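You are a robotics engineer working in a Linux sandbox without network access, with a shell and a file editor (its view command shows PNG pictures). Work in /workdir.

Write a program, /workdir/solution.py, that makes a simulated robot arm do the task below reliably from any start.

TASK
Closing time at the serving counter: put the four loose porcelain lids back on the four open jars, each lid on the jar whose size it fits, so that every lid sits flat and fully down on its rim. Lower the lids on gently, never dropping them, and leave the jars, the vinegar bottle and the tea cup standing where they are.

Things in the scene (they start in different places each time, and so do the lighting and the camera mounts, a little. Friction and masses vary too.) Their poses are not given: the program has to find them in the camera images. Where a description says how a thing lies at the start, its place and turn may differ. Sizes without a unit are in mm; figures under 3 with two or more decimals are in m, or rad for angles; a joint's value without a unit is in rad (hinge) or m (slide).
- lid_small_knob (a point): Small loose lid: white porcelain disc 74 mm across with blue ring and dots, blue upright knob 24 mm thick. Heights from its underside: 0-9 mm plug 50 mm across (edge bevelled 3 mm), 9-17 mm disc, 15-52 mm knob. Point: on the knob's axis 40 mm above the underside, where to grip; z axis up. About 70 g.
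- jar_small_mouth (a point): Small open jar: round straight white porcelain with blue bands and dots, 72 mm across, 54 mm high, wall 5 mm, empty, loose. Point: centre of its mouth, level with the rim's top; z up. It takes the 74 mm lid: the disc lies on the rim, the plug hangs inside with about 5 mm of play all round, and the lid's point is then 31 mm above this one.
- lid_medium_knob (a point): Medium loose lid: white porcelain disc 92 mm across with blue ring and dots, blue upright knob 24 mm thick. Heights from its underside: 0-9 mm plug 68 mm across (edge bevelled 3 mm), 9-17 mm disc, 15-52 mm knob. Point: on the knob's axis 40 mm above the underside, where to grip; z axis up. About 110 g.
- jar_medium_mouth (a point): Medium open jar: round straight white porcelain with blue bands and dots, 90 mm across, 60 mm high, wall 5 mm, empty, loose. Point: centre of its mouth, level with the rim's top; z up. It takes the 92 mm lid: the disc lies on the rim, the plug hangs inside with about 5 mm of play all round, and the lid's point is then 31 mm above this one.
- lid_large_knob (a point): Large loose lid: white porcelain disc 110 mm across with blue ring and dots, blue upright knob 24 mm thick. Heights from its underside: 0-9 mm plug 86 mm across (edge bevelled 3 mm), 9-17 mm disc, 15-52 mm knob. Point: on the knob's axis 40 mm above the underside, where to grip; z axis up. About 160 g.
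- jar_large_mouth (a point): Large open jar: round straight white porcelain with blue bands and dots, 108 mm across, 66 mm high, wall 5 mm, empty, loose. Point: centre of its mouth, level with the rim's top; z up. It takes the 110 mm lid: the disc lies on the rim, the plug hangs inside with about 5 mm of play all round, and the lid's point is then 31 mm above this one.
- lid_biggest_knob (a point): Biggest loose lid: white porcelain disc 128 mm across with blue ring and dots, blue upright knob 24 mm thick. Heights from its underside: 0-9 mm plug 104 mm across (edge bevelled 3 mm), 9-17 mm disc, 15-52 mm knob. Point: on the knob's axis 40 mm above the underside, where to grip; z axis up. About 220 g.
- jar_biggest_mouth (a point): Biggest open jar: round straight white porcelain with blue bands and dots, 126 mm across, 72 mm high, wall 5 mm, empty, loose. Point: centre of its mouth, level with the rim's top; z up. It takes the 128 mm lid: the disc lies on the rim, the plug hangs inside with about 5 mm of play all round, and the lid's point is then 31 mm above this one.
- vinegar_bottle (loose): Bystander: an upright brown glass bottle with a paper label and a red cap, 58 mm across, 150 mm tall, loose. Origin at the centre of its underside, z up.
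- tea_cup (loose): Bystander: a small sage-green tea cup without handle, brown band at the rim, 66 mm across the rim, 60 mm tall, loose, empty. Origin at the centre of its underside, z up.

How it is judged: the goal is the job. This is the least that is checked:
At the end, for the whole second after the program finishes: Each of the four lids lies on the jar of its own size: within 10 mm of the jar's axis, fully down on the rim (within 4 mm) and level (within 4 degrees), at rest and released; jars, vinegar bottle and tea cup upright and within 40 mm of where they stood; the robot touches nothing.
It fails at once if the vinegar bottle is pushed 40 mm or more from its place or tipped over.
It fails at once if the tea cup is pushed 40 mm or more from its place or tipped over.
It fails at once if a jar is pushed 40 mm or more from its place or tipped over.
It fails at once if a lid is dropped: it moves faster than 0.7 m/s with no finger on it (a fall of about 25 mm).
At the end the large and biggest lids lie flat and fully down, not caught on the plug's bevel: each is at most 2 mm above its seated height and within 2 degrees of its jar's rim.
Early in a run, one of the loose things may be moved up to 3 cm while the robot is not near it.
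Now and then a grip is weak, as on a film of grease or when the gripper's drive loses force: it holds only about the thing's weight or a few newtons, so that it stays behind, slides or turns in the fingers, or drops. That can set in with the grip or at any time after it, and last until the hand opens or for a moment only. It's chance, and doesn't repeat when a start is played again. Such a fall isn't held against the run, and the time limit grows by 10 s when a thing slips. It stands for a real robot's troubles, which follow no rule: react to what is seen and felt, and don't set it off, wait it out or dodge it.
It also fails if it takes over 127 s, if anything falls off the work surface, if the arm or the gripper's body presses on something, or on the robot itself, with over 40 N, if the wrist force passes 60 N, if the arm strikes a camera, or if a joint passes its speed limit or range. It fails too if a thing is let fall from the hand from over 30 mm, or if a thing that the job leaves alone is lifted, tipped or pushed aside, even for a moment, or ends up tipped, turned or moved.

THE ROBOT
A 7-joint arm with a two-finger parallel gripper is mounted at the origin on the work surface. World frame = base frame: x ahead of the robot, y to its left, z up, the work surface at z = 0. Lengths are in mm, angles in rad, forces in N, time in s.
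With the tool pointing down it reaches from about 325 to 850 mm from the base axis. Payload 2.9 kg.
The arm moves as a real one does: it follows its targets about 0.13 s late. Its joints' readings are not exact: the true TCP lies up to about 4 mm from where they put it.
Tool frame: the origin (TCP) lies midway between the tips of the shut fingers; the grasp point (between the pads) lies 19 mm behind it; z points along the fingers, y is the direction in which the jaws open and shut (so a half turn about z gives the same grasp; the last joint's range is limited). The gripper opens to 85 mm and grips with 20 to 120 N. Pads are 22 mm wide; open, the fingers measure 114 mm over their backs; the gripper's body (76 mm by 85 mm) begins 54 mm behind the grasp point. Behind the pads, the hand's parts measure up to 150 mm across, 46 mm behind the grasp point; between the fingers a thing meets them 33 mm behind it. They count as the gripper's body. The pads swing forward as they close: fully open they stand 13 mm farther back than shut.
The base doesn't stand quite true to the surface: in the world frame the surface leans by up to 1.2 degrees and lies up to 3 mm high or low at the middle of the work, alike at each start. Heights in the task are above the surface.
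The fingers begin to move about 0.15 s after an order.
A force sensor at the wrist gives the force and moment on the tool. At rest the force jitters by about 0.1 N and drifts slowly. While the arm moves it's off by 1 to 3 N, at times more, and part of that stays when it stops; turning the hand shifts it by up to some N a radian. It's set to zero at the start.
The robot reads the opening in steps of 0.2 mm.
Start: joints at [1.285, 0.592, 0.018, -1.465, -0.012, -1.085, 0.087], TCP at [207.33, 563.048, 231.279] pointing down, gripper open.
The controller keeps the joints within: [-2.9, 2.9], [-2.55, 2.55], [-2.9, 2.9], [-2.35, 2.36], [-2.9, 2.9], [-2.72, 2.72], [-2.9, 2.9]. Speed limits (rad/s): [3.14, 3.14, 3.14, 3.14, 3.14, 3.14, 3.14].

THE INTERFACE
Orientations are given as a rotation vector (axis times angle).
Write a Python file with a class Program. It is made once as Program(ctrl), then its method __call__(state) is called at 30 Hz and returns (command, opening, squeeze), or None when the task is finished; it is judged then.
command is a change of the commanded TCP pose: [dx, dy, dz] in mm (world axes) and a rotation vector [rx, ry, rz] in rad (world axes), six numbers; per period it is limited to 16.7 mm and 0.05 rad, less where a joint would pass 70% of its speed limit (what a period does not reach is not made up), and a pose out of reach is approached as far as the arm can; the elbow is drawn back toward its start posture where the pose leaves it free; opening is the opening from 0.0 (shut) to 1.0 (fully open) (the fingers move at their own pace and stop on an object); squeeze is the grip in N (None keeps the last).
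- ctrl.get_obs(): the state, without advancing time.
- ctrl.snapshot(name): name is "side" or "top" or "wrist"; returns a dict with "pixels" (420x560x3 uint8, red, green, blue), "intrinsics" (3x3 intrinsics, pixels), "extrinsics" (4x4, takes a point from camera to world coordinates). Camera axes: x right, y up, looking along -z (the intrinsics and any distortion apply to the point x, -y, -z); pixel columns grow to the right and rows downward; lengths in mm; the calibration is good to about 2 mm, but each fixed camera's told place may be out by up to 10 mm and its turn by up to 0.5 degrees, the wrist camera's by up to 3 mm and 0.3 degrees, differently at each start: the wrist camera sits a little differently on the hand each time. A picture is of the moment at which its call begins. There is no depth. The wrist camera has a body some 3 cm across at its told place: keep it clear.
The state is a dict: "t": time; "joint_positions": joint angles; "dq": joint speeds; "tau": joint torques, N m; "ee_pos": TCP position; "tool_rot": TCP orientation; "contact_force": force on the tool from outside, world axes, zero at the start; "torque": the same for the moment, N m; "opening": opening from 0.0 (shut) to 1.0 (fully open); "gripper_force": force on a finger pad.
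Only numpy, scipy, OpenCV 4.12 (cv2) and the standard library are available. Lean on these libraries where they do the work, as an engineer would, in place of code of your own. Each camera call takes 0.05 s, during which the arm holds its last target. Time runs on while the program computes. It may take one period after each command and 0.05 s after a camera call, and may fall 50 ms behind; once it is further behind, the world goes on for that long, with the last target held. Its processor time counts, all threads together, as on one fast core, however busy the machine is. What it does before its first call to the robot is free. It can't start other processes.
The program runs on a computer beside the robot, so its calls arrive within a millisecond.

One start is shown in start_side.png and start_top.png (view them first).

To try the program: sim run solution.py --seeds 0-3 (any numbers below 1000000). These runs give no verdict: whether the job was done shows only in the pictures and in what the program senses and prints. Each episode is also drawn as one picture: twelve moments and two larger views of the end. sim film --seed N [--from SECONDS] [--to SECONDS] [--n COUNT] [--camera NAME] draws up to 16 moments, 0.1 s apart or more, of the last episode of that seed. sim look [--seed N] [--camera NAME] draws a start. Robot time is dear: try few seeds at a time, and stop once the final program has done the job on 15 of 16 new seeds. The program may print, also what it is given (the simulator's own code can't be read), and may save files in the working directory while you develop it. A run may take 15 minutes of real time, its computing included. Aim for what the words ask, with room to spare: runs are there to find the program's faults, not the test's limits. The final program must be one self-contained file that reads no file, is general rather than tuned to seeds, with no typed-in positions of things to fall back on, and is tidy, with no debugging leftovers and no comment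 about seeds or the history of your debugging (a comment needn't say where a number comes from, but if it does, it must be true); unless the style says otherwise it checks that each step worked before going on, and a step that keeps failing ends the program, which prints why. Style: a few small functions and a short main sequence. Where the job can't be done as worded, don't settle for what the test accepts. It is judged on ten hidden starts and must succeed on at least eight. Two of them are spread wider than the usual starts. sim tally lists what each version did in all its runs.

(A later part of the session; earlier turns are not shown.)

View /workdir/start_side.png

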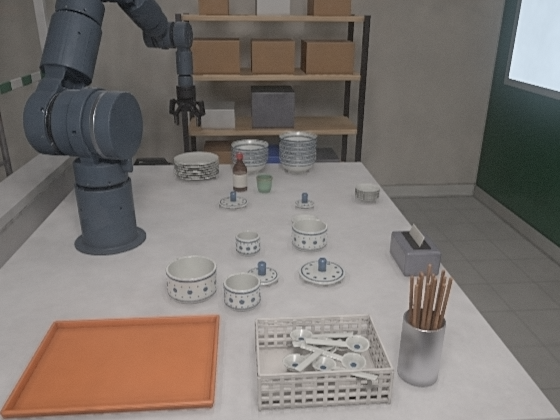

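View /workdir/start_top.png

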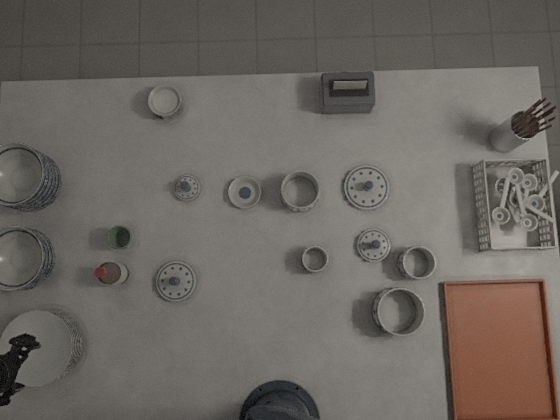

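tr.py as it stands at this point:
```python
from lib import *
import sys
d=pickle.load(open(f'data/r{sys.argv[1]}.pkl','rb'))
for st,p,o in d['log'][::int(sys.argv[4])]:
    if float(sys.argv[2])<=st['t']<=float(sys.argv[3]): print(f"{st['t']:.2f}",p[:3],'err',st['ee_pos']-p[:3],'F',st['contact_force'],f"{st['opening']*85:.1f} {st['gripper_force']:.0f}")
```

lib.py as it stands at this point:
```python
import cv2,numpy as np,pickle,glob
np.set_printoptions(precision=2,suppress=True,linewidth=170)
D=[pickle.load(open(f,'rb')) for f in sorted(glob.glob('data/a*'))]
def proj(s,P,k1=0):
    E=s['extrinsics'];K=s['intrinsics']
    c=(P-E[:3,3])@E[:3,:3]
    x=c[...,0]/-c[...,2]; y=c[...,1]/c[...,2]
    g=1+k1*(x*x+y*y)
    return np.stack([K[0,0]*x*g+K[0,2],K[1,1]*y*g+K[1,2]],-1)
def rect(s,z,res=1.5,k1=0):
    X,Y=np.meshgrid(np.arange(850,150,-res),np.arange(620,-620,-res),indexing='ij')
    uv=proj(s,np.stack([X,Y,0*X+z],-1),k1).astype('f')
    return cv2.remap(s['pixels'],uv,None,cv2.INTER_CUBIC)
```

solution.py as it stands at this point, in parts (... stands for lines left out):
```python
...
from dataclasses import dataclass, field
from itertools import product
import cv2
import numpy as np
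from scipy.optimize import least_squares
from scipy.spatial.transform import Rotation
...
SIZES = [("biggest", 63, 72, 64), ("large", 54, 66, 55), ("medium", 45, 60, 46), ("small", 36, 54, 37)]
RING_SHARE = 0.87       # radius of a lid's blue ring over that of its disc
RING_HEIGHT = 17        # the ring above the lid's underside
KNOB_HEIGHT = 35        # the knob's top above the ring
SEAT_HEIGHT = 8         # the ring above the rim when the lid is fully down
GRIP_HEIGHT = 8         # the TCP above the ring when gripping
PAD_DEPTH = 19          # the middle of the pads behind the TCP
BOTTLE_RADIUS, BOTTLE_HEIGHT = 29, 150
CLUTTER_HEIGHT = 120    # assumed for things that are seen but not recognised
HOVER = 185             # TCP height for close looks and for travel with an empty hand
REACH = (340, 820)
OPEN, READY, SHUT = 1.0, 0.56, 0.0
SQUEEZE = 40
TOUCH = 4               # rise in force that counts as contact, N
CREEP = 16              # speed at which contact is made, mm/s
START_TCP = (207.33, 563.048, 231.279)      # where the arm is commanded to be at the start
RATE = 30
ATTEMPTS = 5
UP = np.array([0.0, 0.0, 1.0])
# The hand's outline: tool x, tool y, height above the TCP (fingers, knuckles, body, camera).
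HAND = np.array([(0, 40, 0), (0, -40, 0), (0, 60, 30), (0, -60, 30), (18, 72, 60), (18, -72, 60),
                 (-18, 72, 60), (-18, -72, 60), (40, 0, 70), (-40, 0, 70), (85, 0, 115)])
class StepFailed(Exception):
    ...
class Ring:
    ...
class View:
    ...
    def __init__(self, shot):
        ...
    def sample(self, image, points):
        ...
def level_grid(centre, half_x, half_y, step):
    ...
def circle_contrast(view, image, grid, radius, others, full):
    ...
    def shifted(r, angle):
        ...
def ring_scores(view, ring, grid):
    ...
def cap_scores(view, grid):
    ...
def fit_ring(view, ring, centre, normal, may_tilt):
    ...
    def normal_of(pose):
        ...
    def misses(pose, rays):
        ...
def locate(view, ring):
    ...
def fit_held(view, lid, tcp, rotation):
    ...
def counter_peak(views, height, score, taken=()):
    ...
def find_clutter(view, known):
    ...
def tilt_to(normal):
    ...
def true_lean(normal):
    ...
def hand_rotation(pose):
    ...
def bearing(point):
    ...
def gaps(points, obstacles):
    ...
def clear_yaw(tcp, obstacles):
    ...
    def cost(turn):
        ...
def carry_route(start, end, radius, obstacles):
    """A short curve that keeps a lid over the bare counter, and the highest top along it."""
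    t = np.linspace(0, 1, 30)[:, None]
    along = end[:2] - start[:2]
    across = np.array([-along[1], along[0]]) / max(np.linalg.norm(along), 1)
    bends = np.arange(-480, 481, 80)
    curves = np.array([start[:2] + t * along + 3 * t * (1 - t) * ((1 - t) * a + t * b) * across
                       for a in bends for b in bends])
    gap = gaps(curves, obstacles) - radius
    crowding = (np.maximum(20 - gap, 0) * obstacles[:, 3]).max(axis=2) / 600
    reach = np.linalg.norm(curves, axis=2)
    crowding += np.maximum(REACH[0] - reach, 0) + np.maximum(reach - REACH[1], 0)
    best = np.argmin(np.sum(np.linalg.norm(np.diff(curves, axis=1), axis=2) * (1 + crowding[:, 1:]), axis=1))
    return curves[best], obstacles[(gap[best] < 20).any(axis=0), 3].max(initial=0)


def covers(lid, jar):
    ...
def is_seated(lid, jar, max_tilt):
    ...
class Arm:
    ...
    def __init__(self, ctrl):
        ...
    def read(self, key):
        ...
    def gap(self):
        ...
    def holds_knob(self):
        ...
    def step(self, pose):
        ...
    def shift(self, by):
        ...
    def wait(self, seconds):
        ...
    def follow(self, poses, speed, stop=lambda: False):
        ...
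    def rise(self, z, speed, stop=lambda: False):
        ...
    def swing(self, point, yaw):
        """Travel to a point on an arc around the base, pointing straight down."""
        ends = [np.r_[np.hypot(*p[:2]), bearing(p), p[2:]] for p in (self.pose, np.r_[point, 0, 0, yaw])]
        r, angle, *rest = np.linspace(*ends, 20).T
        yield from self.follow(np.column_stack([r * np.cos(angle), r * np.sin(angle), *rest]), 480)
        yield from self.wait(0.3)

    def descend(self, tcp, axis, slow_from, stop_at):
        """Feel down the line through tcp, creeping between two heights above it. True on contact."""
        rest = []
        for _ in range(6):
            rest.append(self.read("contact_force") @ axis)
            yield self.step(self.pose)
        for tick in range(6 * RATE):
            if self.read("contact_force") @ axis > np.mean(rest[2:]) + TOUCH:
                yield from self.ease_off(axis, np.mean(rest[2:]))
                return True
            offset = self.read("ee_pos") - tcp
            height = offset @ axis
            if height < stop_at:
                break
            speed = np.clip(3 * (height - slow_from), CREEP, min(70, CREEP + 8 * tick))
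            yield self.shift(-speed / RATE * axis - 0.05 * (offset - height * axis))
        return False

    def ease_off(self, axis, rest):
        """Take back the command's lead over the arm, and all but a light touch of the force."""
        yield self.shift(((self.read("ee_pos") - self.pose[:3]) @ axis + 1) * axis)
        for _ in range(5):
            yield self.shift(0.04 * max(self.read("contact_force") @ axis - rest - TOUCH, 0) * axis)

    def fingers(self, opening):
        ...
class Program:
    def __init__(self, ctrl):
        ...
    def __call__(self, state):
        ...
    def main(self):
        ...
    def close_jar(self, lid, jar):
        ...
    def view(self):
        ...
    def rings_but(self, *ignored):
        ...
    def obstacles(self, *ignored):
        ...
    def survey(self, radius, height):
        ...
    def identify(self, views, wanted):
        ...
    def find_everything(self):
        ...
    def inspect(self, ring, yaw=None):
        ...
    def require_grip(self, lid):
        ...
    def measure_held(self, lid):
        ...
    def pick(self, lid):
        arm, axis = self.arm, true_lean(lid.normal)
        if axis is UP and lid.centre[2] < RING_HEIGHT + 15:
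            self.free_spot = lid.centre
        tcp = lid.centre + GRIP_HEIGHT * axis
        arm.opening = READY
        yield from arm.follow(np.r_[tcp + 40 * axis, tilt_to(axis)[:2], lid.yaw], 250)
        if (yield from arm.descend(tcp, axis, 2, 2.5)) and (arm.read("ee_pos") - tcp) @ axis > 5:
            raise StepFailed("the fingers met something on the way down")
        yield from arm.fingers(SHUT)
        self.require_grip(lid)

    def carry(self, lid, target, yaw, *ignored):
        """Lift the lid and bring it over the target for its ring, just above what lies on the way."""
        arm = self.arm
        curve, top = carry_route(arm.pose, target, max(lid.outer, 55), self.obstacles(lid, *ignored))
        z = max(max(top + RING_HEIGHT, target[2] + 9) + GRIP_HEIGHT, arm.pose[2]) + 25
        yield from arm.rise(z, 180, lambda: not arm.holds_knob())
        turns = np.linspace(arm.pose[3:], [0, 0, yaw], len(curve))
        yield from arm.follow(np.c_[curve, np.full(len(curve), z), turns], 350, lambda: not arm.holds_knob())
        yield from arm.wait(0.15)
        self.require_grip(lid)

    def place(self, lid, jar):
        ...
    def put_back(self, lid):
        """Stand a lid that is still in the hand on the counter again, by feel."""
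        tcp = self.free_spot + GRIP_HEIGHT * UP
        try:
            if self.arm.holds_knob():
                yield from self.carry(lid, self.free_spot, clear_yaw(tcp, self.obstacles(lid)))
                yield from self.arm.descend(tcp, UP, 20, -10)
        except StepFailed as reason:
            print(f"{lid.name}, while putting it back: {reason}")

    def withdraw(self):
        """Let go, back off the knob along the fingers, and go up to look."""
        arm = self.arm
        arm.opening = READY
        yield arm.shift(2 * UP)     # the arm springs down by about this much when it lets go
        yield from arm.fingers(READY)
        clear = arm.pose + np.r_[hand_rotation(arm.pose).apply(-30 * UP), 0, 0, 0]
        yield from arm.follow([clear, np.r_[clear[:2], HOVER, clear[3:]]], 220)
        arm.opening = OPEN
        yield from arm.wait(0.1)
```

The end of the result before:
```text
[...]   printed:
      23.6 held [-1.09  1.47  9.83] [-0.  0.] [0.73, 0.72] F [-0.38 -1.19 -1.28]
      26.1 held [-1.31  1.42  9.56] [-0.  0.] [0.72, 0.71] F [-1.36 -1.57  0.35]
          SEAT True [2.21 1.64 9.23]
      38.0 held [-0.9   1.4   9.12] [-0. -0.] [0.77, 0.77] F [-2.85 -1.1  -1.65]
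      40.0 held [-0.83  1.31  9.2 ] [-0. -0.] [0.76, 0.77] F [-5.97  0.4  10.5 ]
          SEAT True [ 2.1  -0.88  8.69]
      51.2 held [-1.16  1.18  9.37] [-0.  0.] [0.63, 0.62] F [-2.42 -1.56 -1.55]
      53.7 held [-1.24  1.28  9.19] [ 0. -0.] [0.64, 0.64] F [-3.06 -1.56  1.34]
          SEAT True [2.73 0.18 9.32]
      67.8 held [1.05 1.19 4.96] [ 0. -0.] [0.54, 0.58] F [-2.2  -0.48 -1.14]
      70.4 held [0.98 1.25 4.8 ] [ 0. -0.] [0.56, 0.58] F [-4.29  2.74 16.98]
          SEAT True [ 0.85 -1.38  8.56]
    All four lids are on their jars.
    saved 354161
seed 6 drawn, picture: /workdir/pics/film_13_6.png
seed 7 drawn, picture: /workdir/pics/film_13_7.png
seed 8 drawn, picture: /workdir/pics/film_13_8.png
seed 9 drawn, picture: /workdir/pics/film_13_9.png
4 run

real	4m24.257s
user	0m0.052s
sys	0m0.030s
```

```bash
cd /workdir; python3 tr.py 334886 61.0 62.0 1; echo;  python3 tr.py 376568 35.5 36.5 1; echo; python3 tr.py 354161 25.5 26.7 1; cat > rt.py <<'E'
from lib import *
import sys
out=[]
for k in sys.argv[1:]:
    d=pickle.load(open(f'data/r{k}.pkl','rb')); top=d['shots'][0][1]
    im=cv2.resize(top['pixels'],None,fx=2,fy=2)
    for st,p,o in d['log']:
        if o==0:
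            u=proj(top,np.r_[st['ee_pos'][:2],30])*2; z=st['ee_pos'][2]
            cv2.circle(im,tuple(u.astype(int)),2,(255,0,0) if z>185 else (255,255,0) if z>150 else (0,255,0),-1)
    out.append(im[160:800,60:1060])
cv2.imwrite('m.png',np.vstack([np.hstack(out[i:i+2]) for i in range(0,len(out),2)])[...,::-1])
E
python3 rt.py 376568 334886 373096 354161
```

View /workdir/m.png

```text
61.01 [ 342.23 -252.93   68.95] err [ 0.61 -0.45  2.09] F [-0.6  -2.31 -0.33] 22.8 39
61.04 [ 342.21 -252.92   68.42] err [ 0.16 -0.17  1.95] F [-1.21 -2.05 -0.37] 22.8 39
61.08 [ 342.22 -252.92   67.88] err [-0.22  0.06  1.83] F [-1.47 -2.36 -0.9 ] 22.8 39
61.11 [ 342.24 -252.94   67.35] err [-0.37  0.14  1.79] F [-1.11 -1.74 -0.48] 22.8 39
61.14 [ 342.27 -252.96   66.82] err [-0.41  0.17  1.78] F [-1.05 -1.9  -0.4 ] 22.8 39
61.17 [ 342.3  -252.98   66.28] err [-0.37  0.16  1.8 ] F [-1.32 -1.98 -0.15] 22.8 39
61.21 [ 342.32 -253.     65.75] err [-0.32  0.11  2.09] F [-2.6   2.77 19.55] 22.8 42
61.24 [ 342.32 -253.     68.84] err [-0.16 -0.15 -1.03] F [-1.61  2.2  23.16] 22.8 42
61.27 [ 342.32 -253.     69.62] err [-0.13 -0.14 -1.87] F [-2.46  4.12 34.48] 22.8 43
61.31 [ 342.32 -253.     70.85] err [-0.14 -0.13 -3.08] F [-1.86  3.28 31.03] 22.8 43
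61.34 [ 342.32 -253.     71.94] err [-0.13 -0.13 -4.17] F [-2.04  3.09 30.99] 22.8 43
61.38 [ 342.32 -253.     73.03] err [-0.13 -0.13 -5.27] F [-2.16  3.59 33.06] 22.8 43
61.41 [ 342.32 -253.     74.2 ] err [-0.14 -0.13 -6.44] F [-1.87  3.4  31.13] 22.8 43
61.49 [ 342.32 -253.     76.2 ] err [-0.13 -0.13 -8.37] F [-2.03  0.96 18.3 ] 22.8 42
61.52 [ 342.32 -253.     76.2 ] err [-0.17 -0.06 -8.28] F [-0.88 -2.56  7.05] 22.8 40
61.56 [ 342.32 -253.     76.2 ] err [-0.43  0.38 -8.11] F [ 0.02 -2.62  0.07] 22.8 39
61.59 [ 342.32 -253.     76.2 ] err [-1.17  1.14 -7.87] F [-1.08 -1.39 -1.17] 22.8 39
61.62 [ 342.32 -253.     76.2 ] err [-1.56  1.6  -7.44] F [-1.25 -1.36 -0.06] 24.2 0
61.66 [ 342.32 -253.     76.2 ] err [-1.56  1.7  -6.91] F [-0.34 -2.05  0.04] 28.6 0
61.69 [ 342.32 -253.     76.2 ] err [-2.05  1.92 -6.41] F [-0.42 -1.76 -0.15] 33.7 0
61.73 [ 342.32 -253.     76.2 ] err [-2.87  1.98 -5.82] F [-1.35 -1.27 -0.46] 38.5 0
61.76 [ 342.32 -253.     76.2 ] err [-3.34  1.53 -5.04] F [-1.21 -2.17 -0.18] 43.5 0
61.79 [ 342.32 -253.     76.2 ] err [-3.58  0.96 -4.28] F [-0.88 -2.71 -0.44] 47.0 0
61.83 [ 342.32 -253.     76.2 ] err [-3.88  0.79 -3.65] F [-1.03 -2.26  0.2 ] 47.4 0
61.86 [ 342.32 -253.     76.2 ] err [-3.92  0.97 -3.14] F [-1.12 -1.78  0.1 ] 47.7 0
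61.89 [ 342.32 -253.     76.2 ] err [-3.64  1.08 -2.65] F [-0.82 -1.59  0.33] 47.7 0
61.92 [ 342.32 -253.     76.2 ] err [-3.04  0.93 -2.15] F [-0.85 -1.5   0.56] 47.7 0
61.96 [ 342.32 -253.     76.2 ] err [-2.19  0.65 -1.67] F [-0.23 -1.6   0.3 ] 47.7 0
61.99 [ 342.32 -253.     76.2 ] err [-1.47  0.45 -1.29] F [-0.44 -1.36  0.46] 47.7 0

35.52 [ 412.06 -182.01   85.05] err [-0.04 -0.1   1.87] F [ 1.05 -2.42 -1.16] 22.8 39
35.56 [ 412.07 -182.01   84.52] err [-0.03 -0.09  1.86] F [ 1.15 -2.63 -1.3 ] 22.8 39
35.59 [ 412.08 -182.     83.98] err [-0.03 -0.08  1.86] F [ 1.16 -2.7  -1.38] 22.8 39
35.62 [ 412.08 -182.     83.45] err [-0.02 -0.07  1.86] F [ 0.99 -2.99 -1.12] 22.8 39
35.66 [ 412.09 -182.     82.92] err [-0.02 -0.06  1.85] F [ 0.77 -2.96 -1.05] 22.8 39
35.69 [ 412.1  -182.     82.38] err [-0.01 -0.05  1.85] F [ 1.2  -2.83 -0.35] 22.8 39
35.73 [ 412.1  -181.99   81.85] err [ 0.02 -0.04  2.08] F [-0.84  0.59 17.86] 22.8 41
35.76 [ 412.1  -181.99   84.93] err [ 0.08 -0.12 -1.01] F [-0.54  1.58 21.02] 22.8 42
35.79 [ 412.1  -181.99   85.65] err [ 0.08 -0.12 -1.78] F [-2.15  2.49 29.22] 22.8 42
35.83 [ 412.1  -181.99   86.7 ] err [ 0.08 -0.12 -2.82] F [-1.73  2.72 27.98] 22.8 43
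35.86 [ 412.1  -181.99   87.7 ] err [ 0.09 -0.12 -3.81] F [-1.61  1.98 26.02] 22.8 42
35.89 [ 412.1  -181.99   88.62] err [ 0.09 -0.12 -4.74] F [-2.07  2.44 28.45] 22.8 42
35.92 [ 412.1  -181.99   89.64] err [ 0.08 -0.12 -5.76] F [-1.55  2.65 27.13] 22.8 42
36.01 [ 412.1  -181.99   91.64] err [ 0.09 -0.12 -7.76] F [-1.69  2.69 27.35] 22.8 42
36.04 [ 412.1  -181.99   91.64] err [ 0.08 -0.11 -7.74] F [-1.4   1.19 22.66] 22.8 42
36.08 [ 412.1  -181.99   91.64] err [ 0.07 -0.07 -7.65] F [ 1.43 -2.93  6.37] 22.8 40
36.11 [ 412.1  -181.99   91.64] err [-0.23  0.1  -7.53] F [ 1.48 -3.31  2.38] 22.8 40
36.14 [ 412.1  -181.99   91.64] err [-0.78  0.44 -7.34] F [ 0.56 -2.28  0.06] 24.0 1
36.17 [ 412.1  -181.99   91.64] err [-1.11  0.72 -7.05] F [ 0.7  -2.65  0.3 ] 28.6 0
36.21 [ 412.1  -181.99   91.64] err [-1.27  0.93 -6.71] F [ 1.51 -2.72  0.81] 33.4 0
36.24 [ 412.1  -181.99   91.64] err [-1.87  1.19 -6.37] F [ 1.12 -2.88  0.7 ] 38.5 0
36.27 [ 412.1  -181.99   91.64] err [-2.42  1.43 -5.92] F [ 0.15 -2.71  0.26] 43.3 0
36.31 [ 412.1  -181.99   91.64] err [-2.35  1.55 -5.31] F [ 0.31 -2.91  0.16] 47.0 0
36.34 [ 412.1  -181.99   91.64] err [-2.09  1.62 -4.68] F [ 1.25 -2.93  0.02] 47.4 0
36.38 [ 412.1  -181.99   91.64] err [-2.15  1.58 -4.1 ] F [ 1.16 -2.59  0.16] 47.7 0
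36.41 [ 412.1  -181.99   91.64] err [-2.38  1.23 -3.5 ] F [ 1.06 -2.77 -0.12] 47.7 0
36.44 [ 412.1  -181.99   91.64] err [-2.61  0.69 -2.9 ] F [ 0.8  -2.83  0.61] 47.7 0
36.48 [ 412.1  -181.99   91.64] err [-2.82  0.27 -2.4 ] F [ 0.64 -3.04  0.46] 47.7 0

25.52 [408.65 345.25  89.5 ] err [-2.66 -2.62  0.64] F [-0.83 -1.39 -1.69] 22.8 39
25.55 [408.75 345.35  88.96] err [-2.92 -2.88  0.53] F [-1.11 -1.24 -1.88] 22.8 39
25.58 [408.86 345.47  88.43] err [-3.09 -3.06  0.47] F [-1.61 -2.   -1.96] 22.8 39
25.62 [408.98 345.59  87.9 ] err [-2.83 -2.8   0.58] F [-1.41 -1.71 -1.65] 22.8 39
25.65 [409.08 345.68  87.36] err [-2.29 -2.27  0.84] F [-0.7  -0.94 -1.47] 22.8 39
25.68 [409.14 345.75  86.83] err [-1.75 -1.73  1.1 ] F [-0.78 -1.22 -1.82] 22.8 39
25.72 [409.18 345.79  86.3 ] err [-1.29 -1.26  1.3 ] F [-0.47 -1.63 -1.69] 22.8 39
25.75 [409.19 345.8   85.76] err [-0.94 -0.89  1.41] F [-0.95 -1.21 -1.74] 22.8 39
25.78 [409.18 345.79  85.23] err [-0.73 -0.67  1.47] F [-1.24 -1.47 -1.84] 22.8 39
25.82 [409.16 345.77  84.7 ] err [-0.54 -0.55  1.56] F [-1.22 -1.81  0.67] 22.8 39
25.85 [409.14 345.75  84.16] err [-0.39 -0.48  1.96] F [-4.85 -2.85  9.66] 22.8 40
25.88 [409.14 345.75  87.12] err [-0.17 -0.39 -1.03] F [-4.97 -2.27 15.68] 22.8 41
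25.92 [409.14 345.75  87.72] err [-0.16 -0.4  -1.65] F [-6.91 -2.95 21.72] 22.8 42
25.95 [409.14 345.75  88.56] err [-0.09 -0.36 -2.46] F [-5.15 -2.96 14.74] 22.8 41
25.98 [409.14 345.75  89.11] err [ 0.14 -0.23 -3.  ] F [-3.71 -2.61 11.23] 22.8 41
26.02 [409.14 345.75  89.53] err [ 0.31 -0.13 -3.4 ] F [-3.17 -2.62  7.65] 22.8 40
26.05 [409.14 345.75  89.81] err [ 0.46  0.02 -3.64] F [-1.6  -2.14  2.42] 22.8 40
26.13 [409.14 345.75  91.81] err [ 0.58  0.47 -5.47] F [-1.37 -1.61 -0.61] 22.8 39
26.17 [409.14 345.75  91.81] err [ 0.72  0.71 -5.31] F [-1.29 -1.4  -0.81] 22.8 39
26.20 [409.14 345.75  91.81] err [ 0.92  0.97 -5.17] F [-1.36 -1.   -1.03] 22.8 39
26.23 [409.14 345.75  91.81] err [ 0.97  1.08 -5.03] F [-0.79 -0.67 -1.66] 22.8 39
26.27 [409.14 345.75  91.81] err [ 0.57  0.72 -4.86] F [-0.9  -0.51 -0.71] 24.0 1
26.30 [409.14 345.75  91.81] err [ 0.09  0.19 -4.6 ] F [-1.2  -1.31  0.1 ] 28.6 0
26.33 [409.14 345.75  91.81] err [-0.15 -0.15 -4.34] F [-0.8  -1.2   0.49] 33.4 0
26.37 [409.14 345.75  91.81] err [-0.28 -0.34 -4.13] F [-0.98 -1.11  0.17] 38.5 0
26.40 [409.14 345.75  91.81] err [-0.33 -0.42 -3.78] F [-1.06 -1.04 -0.2 ] 43.3 0
26.43 [409.14 345.75  91.81] err [-0.23 -0.33 -3.19] F [-0.97 -1.01 -0.04] 47.0 0
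26.47 [409.14 345.75  91.81] err [-0.07 -0.17 -2.53] F [-0.41 -0.78  0.3 ] 47.4 0
26.50 [409.14 345.75  91.81] err [ 0.04 -0.05 -1.97] F [-0.77 -0.78  0.13] 47.7 0
26.53 [409.14 345.75  91.81] err [ 0.09  0.03 -1.52] F [-0.88 -1.26  0.11] 47.7 0
26.57 [409.14 345.75  91.81] err [ 0.14  0.1  -1.12] F [-0.77 -1.02 -0.17] 47.7 0
26.60 [409.14 345.75  91.81] err [ 0.2   0.16 -0.77] F [-0.93 -1.23 -0.35] 47.7 0
26.63 [409.14 345.75  91.81] err [ 0.22  0.19 -0.53] F [-1.12 -0.95 -0.07] 47.7 0
26.67 [409.14 345.75  92.33] err [ 0.21  0.2  -0.9 ] F [-1.25 -1.24 -0.12] 47.7 0
26.70 [409.14 345.75  93.88] err [ 0.16  0.17 -2.35] F [-1.13 -1.25 -0.27] 47.7 0
```

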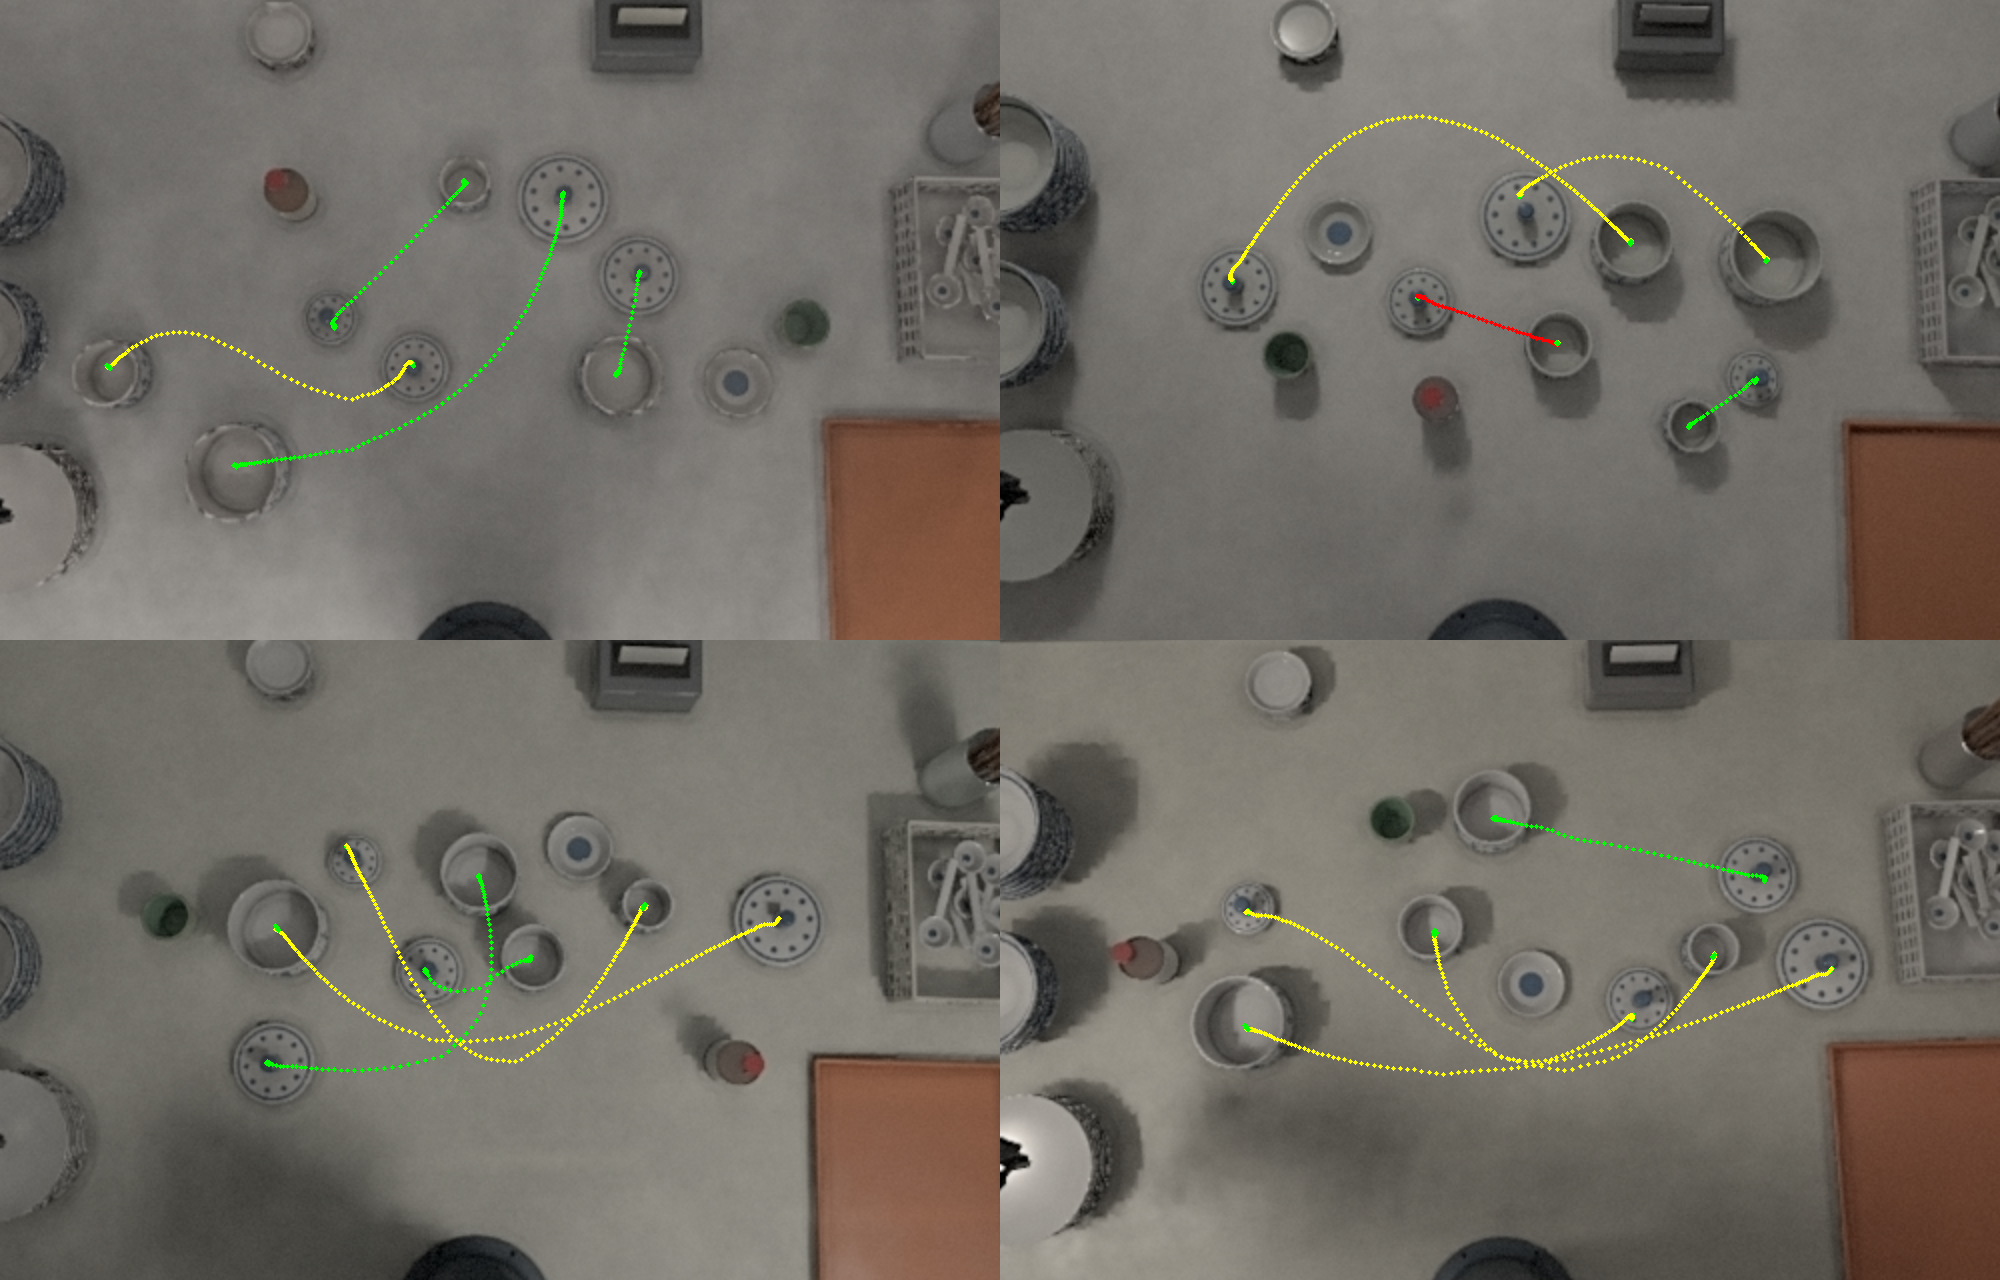

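```bash
cd /workdir; python3 - <<'E'
s=open('solution.py').read()
def rep(a,b):
    global s
    assert s.count(a)==1,a
    s=s.replace(a,b)
rep("CREEP = 16              # speed at which contact is made, mm/s\n","")
rep("            speed = np.clip(3 * (height - slow_from), CREEP, min(70, CREEP + 8 * tick))\n",
    "            speed = min(np.interp(height - slow_from, [-8, -5, 2, 20], [7, 15, 15, 70]), 15 + 8 * tick)\n")
rep("@ axis + 1) * axis","@ axis + 0.5) * axis"); rep("0.04 * max(","0.03 * max(")
rep("arm.shift(2 * UP)     #","arm.shift(1.5 * UP)   #")
rep("REACH = (340, 820)","REACH = (330, 830)")
rep("np.maximum(REACH[0] - reach, 0) + np.maximum(reach - REACH[1], 0)","np.maximum(REACH[0] + 30 - reach, 0) + np.maximum(reach - REACH[1] + 50, 0)")
rep("        r, angle, *rest = np.linspace(*ends, 20).T\n","        r, angle, *rest = np.linspace(*ends, 20).T\n        r = np.clip(r, *REACH)\n")
rep("turns], 350,","turns], 300,")
rep("descend(tcp, axis, 2, 2.5)","descend(tcp, axis, 0, 2.3)")
rep("descend(tcp, UP, 20, -10)","descend(tcp, UP, 22, -10)")
rep("range(6 * RATE)","range(8 * RATE)")
open('solution.py','w').write(s)
E
cat > inj.py <<'E'

_Dev=Program
class Program(_Dev):
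    done=None; drop=None
    def once(s,k):
        s.done=s.done or set(); new=k not in s.done; s.done.add(k); return new
    def place(s,lid,jar):
        f=FAULTS.get(lid.name.split()[0]) if s.once(lid.name) else None
        if f: print('INJECT',f)
        if f and f[0]=='drop': s.drop=(s.arm.pose[:2].copy(),jar.centre[:2].copy(),f[1])
        if f and f[0] in('off','cock'):
            true=jar.centre; jar.centre=true+[0,f[1],0]
            try: yield from super().place(lid,jar)
            except StepFailed:
                if f[0]=='off': raise
            finally: jar.centre=true
        else: yield from super().place(lid,jar)
    hold=0
    def __call__(s,st):
        r=super().__call__(st)
        if s.drop is not None:
            a,b,q=s.drop
            if np.linalg.norm(st['ee_pos'][:2]-b)<q*np.linalg.norm(a-b): s.drop=None; s.hold=3; print('  dropping at',st['t'],st['ee_pos'])
        if s.hold and r:
            s.hold-=1; return r[0],0.45,r[2]
        return r
E
(cat solution.py hooks.py inj.py; echo "FAULTS={'biggest':('cock',13),'large':('drop',.5),'small':('drop',.25)}") > devA.py
(cat solution.py hooks.py inj.py; echo "FAULTS={'large':('off',25),'medium':('drop',.3),'small':('cock',12)}") > devB.py
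sim run devA.py --seeds 9 > a.txt & sim run devB.py --seeds 8 > b.txt; wait; cat a.txt b.txt
```

```text
seed 9: ran (103.72 s, 2.57 s of it while the program computed)
  peaks (forces smoothed over 0.04 s; joint_speed as a share of its limit): {'wrist_N': 28.71, 'joint_speed': 0.47}
  printed:
    [ 467 -470] 0.95 [ 597 -385] 1.0 [ 412 -190] 0.89 [572 350] 0.82 [410 342] 0.71 [700  -2] 0.68 [532  82] 0.74 [ 492 -307] 0.86 [492 467] 0.94   11.9 see biggest jar True [407.47 343.01  68.59] tilt [-0. -0.] [0.94, 0.93, 0.16]
      15.4 see biggest lid True [ 467.37 -468.76   21.1 ] tilt [-0.07  1.2 ] [1.0, 1.0, 0.54]
    INJECT ('cock', 13)
      24.1 held [-0.83  1.43  9.38] [-0. -0.] [0.71, 0.72] F [-1.12 -1.49 -2.22]
      26.0 held [-0.99  1.17  9.14] [-0.  0.] [0.71, 0.71] F [ 0.12 -0.16  7.96]
          down False [-0.68 -0.65 16.51]
      27.8 see biggest lid True [406.77 355.53  81.89] tilt [ 1.27 -8.64] [1.0, 0.69, 1.0]
          SEAT False [-0.69 12.52 13.31]
      31.1 held [ 0.9   1.2  12.87] [-0.  0.] [0.76, 0.76] F [-1.04 -1.37 -1.79]
      33.2 held [ 0.68  1.4  12.6 ] [ 0. -0.] [0.74, 0.74] F [-2.44 -0.27  7.8 ]
          down True [ 0.23 -0.26  8.47]
      35.0 see biggest lid True [408.41 342.92  77.82] tilt [0.01 0.35] [1.0, 1.0, 0.46]
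          SEAT True [ 0.95 -0.1   9.24]
      37.5 see large jar True [693.91  -5.41  63.78] tilt [ 0. -0.] [0.99, 0.99, 0.22]
      39.4 see large lid True [ 598.43 -385.07   18.46] tilt [0.04 1.39] [1.0, 1.0, 0.69]
    INJECT ('drop', 0.5)
      dropping at 43.95 [ 647.14 -189.83  114.95]
      44.6 held [ 8.94 -1.54 36.04] [-22.61   3.91] [0.04, 0.33, 0.18, 0.38, 0.13, 0.36, 0.07, 0.37, 0.2, 0.4, 0.28, 0.42, 0.08, 0.13, 0.09, 0.08, 0.14, 0.11] F [-2.69  0.28  0.31]
    large lid: it is not between the fingers
      50.9 see large lid True [ 661.24 -113.54   16.65] tilt [0.09 1.2 ] [1.0, 1.0, 0.6]
      53.3 see large lid True [ 661.97 -113.55   16.06] tilt [0.18 0.86] [1.0, 1.0, 0.64]
      60.0 held [-1.6   1.32  9.14] [ 0. -0.] [0.77, 0.78] F [-2.86  0.68 -1.82]
      61.8 held [-1.19  1.21  9.58] [-0. -0.] [0.78, 0.78] F [-8.4   3.16 24.41]
          down True [ 0.22 -0.57  7.56]
      63.7 see large lid True [695.26  -6.68  72.25] tilt [-0.18  0.8 ] [1.0, 1.0, 0.54]
          SEAT True [ 1.34 -1.27  8.47]
      65.1 see medium jar True [530.22  84.08  57.2 ] tilt [ 0. -0.] [0.94, 0.94, 0.12]
      66.7 see medium lid True [ 410.58 -187.74   17.92] tilt [-0.8   1.73] [1.0, 1.0, 0.63]
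      73.2 held [-0.87  1.17  8.4 ] [-0. -0.] [0.62, 0.64] F [-2.64 -1.14 -1.36]
      75.9 held [-0.93  1.25  8.21] [-0. -0.] [0.64, 0.62] F [-3.15 -1.28  0.29]
          down True [1.13 0.09 8.67]
      77.8 see medium lid True [533.35  84.38  66.36] tilt [-0.2   1.48] [1.0, 1.0, 0.69]
          SEAT True [3.13 0.3  9.16]
      79.6 see small jar True [ 488.62 -305.29   52.79] tilt [ 0. -0.] [0.97, 0.97, 0.97]
      82.3 see small lid True [570.1  345.37   9.7 ] tilt [1.06 3.04] [1.0, 1.0, 0.56]
    INJECT ('drop', 0.25)
      dropping at 88.7917 [ 578.02 -174.18  170.48]
    small lid: it is not seen where it should be in the hand
      91.6 see small jar True [ 486.23 -310.5    53.24] tilt [-0. -0.] [1.0, 1.0, 1.0]
      93.2 see small lid True [ 544.85 -249.49   14.1 ] tilt [0.87 0.57] [1.0, 1.0, 0.53]
      98.5 held [-0.39  1.28  6.04] [ 0. -0.] [0.53, 0.54] F [-2.81 -0.98 -0.85]
      100.3 held [-0.27  1.31  5.88] [ 0. -0.] [0.56, 0.54] F [-4.2   3.75 19.52]
          down True [ 0.05 -0.34  9.8 ]
      102.3 see small lid True [ 487.25 -311.67   61.73] tilt [-0.13  1.5 ] [1.0, 1.0, 0.61]
          SEAT True [ 1.02 -1.18  8.49]
    All four lids are on their jars.
    saved 354161
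seed 9 drawn, picture: /workdir/pics/film_15_9.png
1 run
seed 8: ran (110.77 s, 2.73 s of it while the program computed)
  peaks (forces smoothed over 0.04 s; joint_speed as a share of its limit): {'wrist_N': 23.1, 'joint_speed': 0.49}
  printed:
    [ 547 -420] 1.0 [335 285] 0.99 [465  72] 0.96 [632 185] 0.84 [515 280] 0.52 [595   5] 0.68 [482 -70] 0.7 [ 562 -227] 0.75 [ 345 -345] 1.0   11.8 see biggest jar True [514.79 280.2   68.46] tilt [0. 0.] [0.93, 0.93, 0.09]
      15.0 see biggest lid True [ 547.8  -419.35   20.05] tilt [0.25 0.77] [1.0, 1.0, 0.6]
      23.6 held [-0.02 -0.93  8.74] [-0. -0.] [0.66, 0.7] F [-1.39  2.03 -2.22]
      26.3 held [-0.28 -0.85  8.47] [-0. -0.] [0.67, 0.67] F [-1.08  1.91 -0.42]
          down True [1.02 0.47 8.45]
      28.2 see biggest lid True [517.23 281.39  77.76] tilt [-0.    0.46] [1.0, 1.0, 0.56]
          SEAT True [2.43 1.19 9.3 ]
      29.7 see large jar True [596.9    5.88  64.03] tilt [0. 0.] [0.94, 0.94, 0.94]
      31.4 see large lid True [333.19 283.42  14.9 ] tilt [-0.03 -0.1 ] [1.0, 1.0, 0.64]
    INJECT ('off', 25)
    large lid: it is not between the fingers
      37.8 see large jar True [596.95   5.75  64.17] tilt [0. 0.] [0.92, 0.92, 0.92]
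      39.5 see large lid True [331.19 282.73  14.93] tilt [-0.02  0.04] [1.0, 1.0, 0.62]
      45.6 held [ 0.69 -1.14 10.69] [-0. -0.] [0.74, 0.74] F [-0.72  1.54 -1.  ]
      48.3 held [ 0.61 -1.03 10.48] [ 0. -0.] [0.73, 0.74] F [-1.3   1.54  3.57]
          down True [ 0.3  -0.24  8.08]
      50.2 see large lid True [597.85   5.12  72.61] tilt [-0.5  0.3] [1.0, 1.0, 0.67]
          SEAT True [ 0.9  -0.64  8.44]
      51.7 see medium jar True [483.   -68.88  58.14] tilt [0. 0.] [0.94, 0.94, 0.21]
      53.0 see medium lid True [464.38  74.71  14.89] tilt [0.89 0.24] [1.0, 1.0, 0.7]
    INJECT ('drop', 0.3)
      dropping at 57.0083 [467.17 -36.75 113.36]
      57.4 held [ 1.57  4.33 43.98] [0. 0.] [0.42, 0.0, 0.82, 0.46] F [-0.77  3.67 -0.07]
    medium lid: it is not between the fingers
      60.5 see medium lid True [480.83 -89.8   67.66] tilt [-0.   -0.01] [1.0, 1.0, 0.56]
      61.3 see medium lid True [480.48 -90.02  67.37] tilt [0.14 0.27] [1.0, 1.0, 1.0]
          SEAT False [ -2.52 -21.14   9.23]
      64.4 held [ 0.04 -1.06  8.02] [0. 0.] [0.6, 0.63] F [-0.86  3.71 -1.24]
      65.6 held [ 0.03 -1.31  7.88] [0. 0.] [0.6, 0.6] F [-3.16  4.78 20.84]
          down False [-0.99 -0.96 17.15]
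    medium lid: it did not go down into the jar
      75.2 see medium jar True [479.53 -85.9   58.7 ] tilt [0. 0.] [0.89, 0.89, 0.89]
      76.4 see medium lid True [464.57  74.77  15.22] tilt [ 0.17 -0.41] [1.0, 1.0, 0.59]
      80.9 held [ 1.53 -1.07  7.52] [0. 0.] [0.62, 0.64] F [-0.3   3.66 -1.08]
      83.1 held [ 1.5  -0.94  7.51] [0. 0.] [0.63, 0.63] F [-1.14  4.41  7.66]
          down True [0.18 0.1  8.14]
      85.1 see medium lid True [480.08 -86.3   67.4 ] tilt [0.02 0.23] [1.0, 1.0, 0.69]
          SEAT True [ 0.55 -0.41  8.7 ]
      86.5 see small jar True [ 559.35 -226.57   51.61] tilt [0. 0.] [0.89, 0.9, 0.89]
      88.9 see small lid True [635.   189.63  11.31] tilt [ 0.52 -0.05] [1.0, 1.0, 0.6]
    INJECT ('cock', 12)
      97.2 held [ 0.04 -1.22  4.6 ] [ 0. -0.] [0.53, 0.53] F [-1.29  1.87 -0.32]
      99.0 held [ 0.03 -1.29  4.68] [0. 0.] [0.53, 0.54] F [0.2  1.62 4.97]
          down False [-0.94  0.21 18.09]
      101.0 see small lid True [ 558.11 -216.68   64.48] tilt [  3.51 -12.48] [0.83, 0.83, 0.42]
          SEAT False [-1.24  9.9  12.87]
      105.0 held [ 0.03 -1.15  5.41] [ 0. -0.] [0.53, 0.53] F [-1.09  1.86 -0.78]
      107.4 held [-0.14 -1.14  5.73] [ 0. -0.] [0.53, 0.53] F [-0.41  2.53  3.79]
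          down True [-0.61  0.2  10.07]
      109.4 see small lid True [ 558.94 -227.14   60.65] tilt [-0.68 -0.31] [0.98, 0.98, 0.57]
          SEAT True [-0.41 -0.57  9.04]
    All four lids are on their jars.
    saved 373096
seed 8 drawn, picture: /workdir/pics/film_14_8.png
1 run
```

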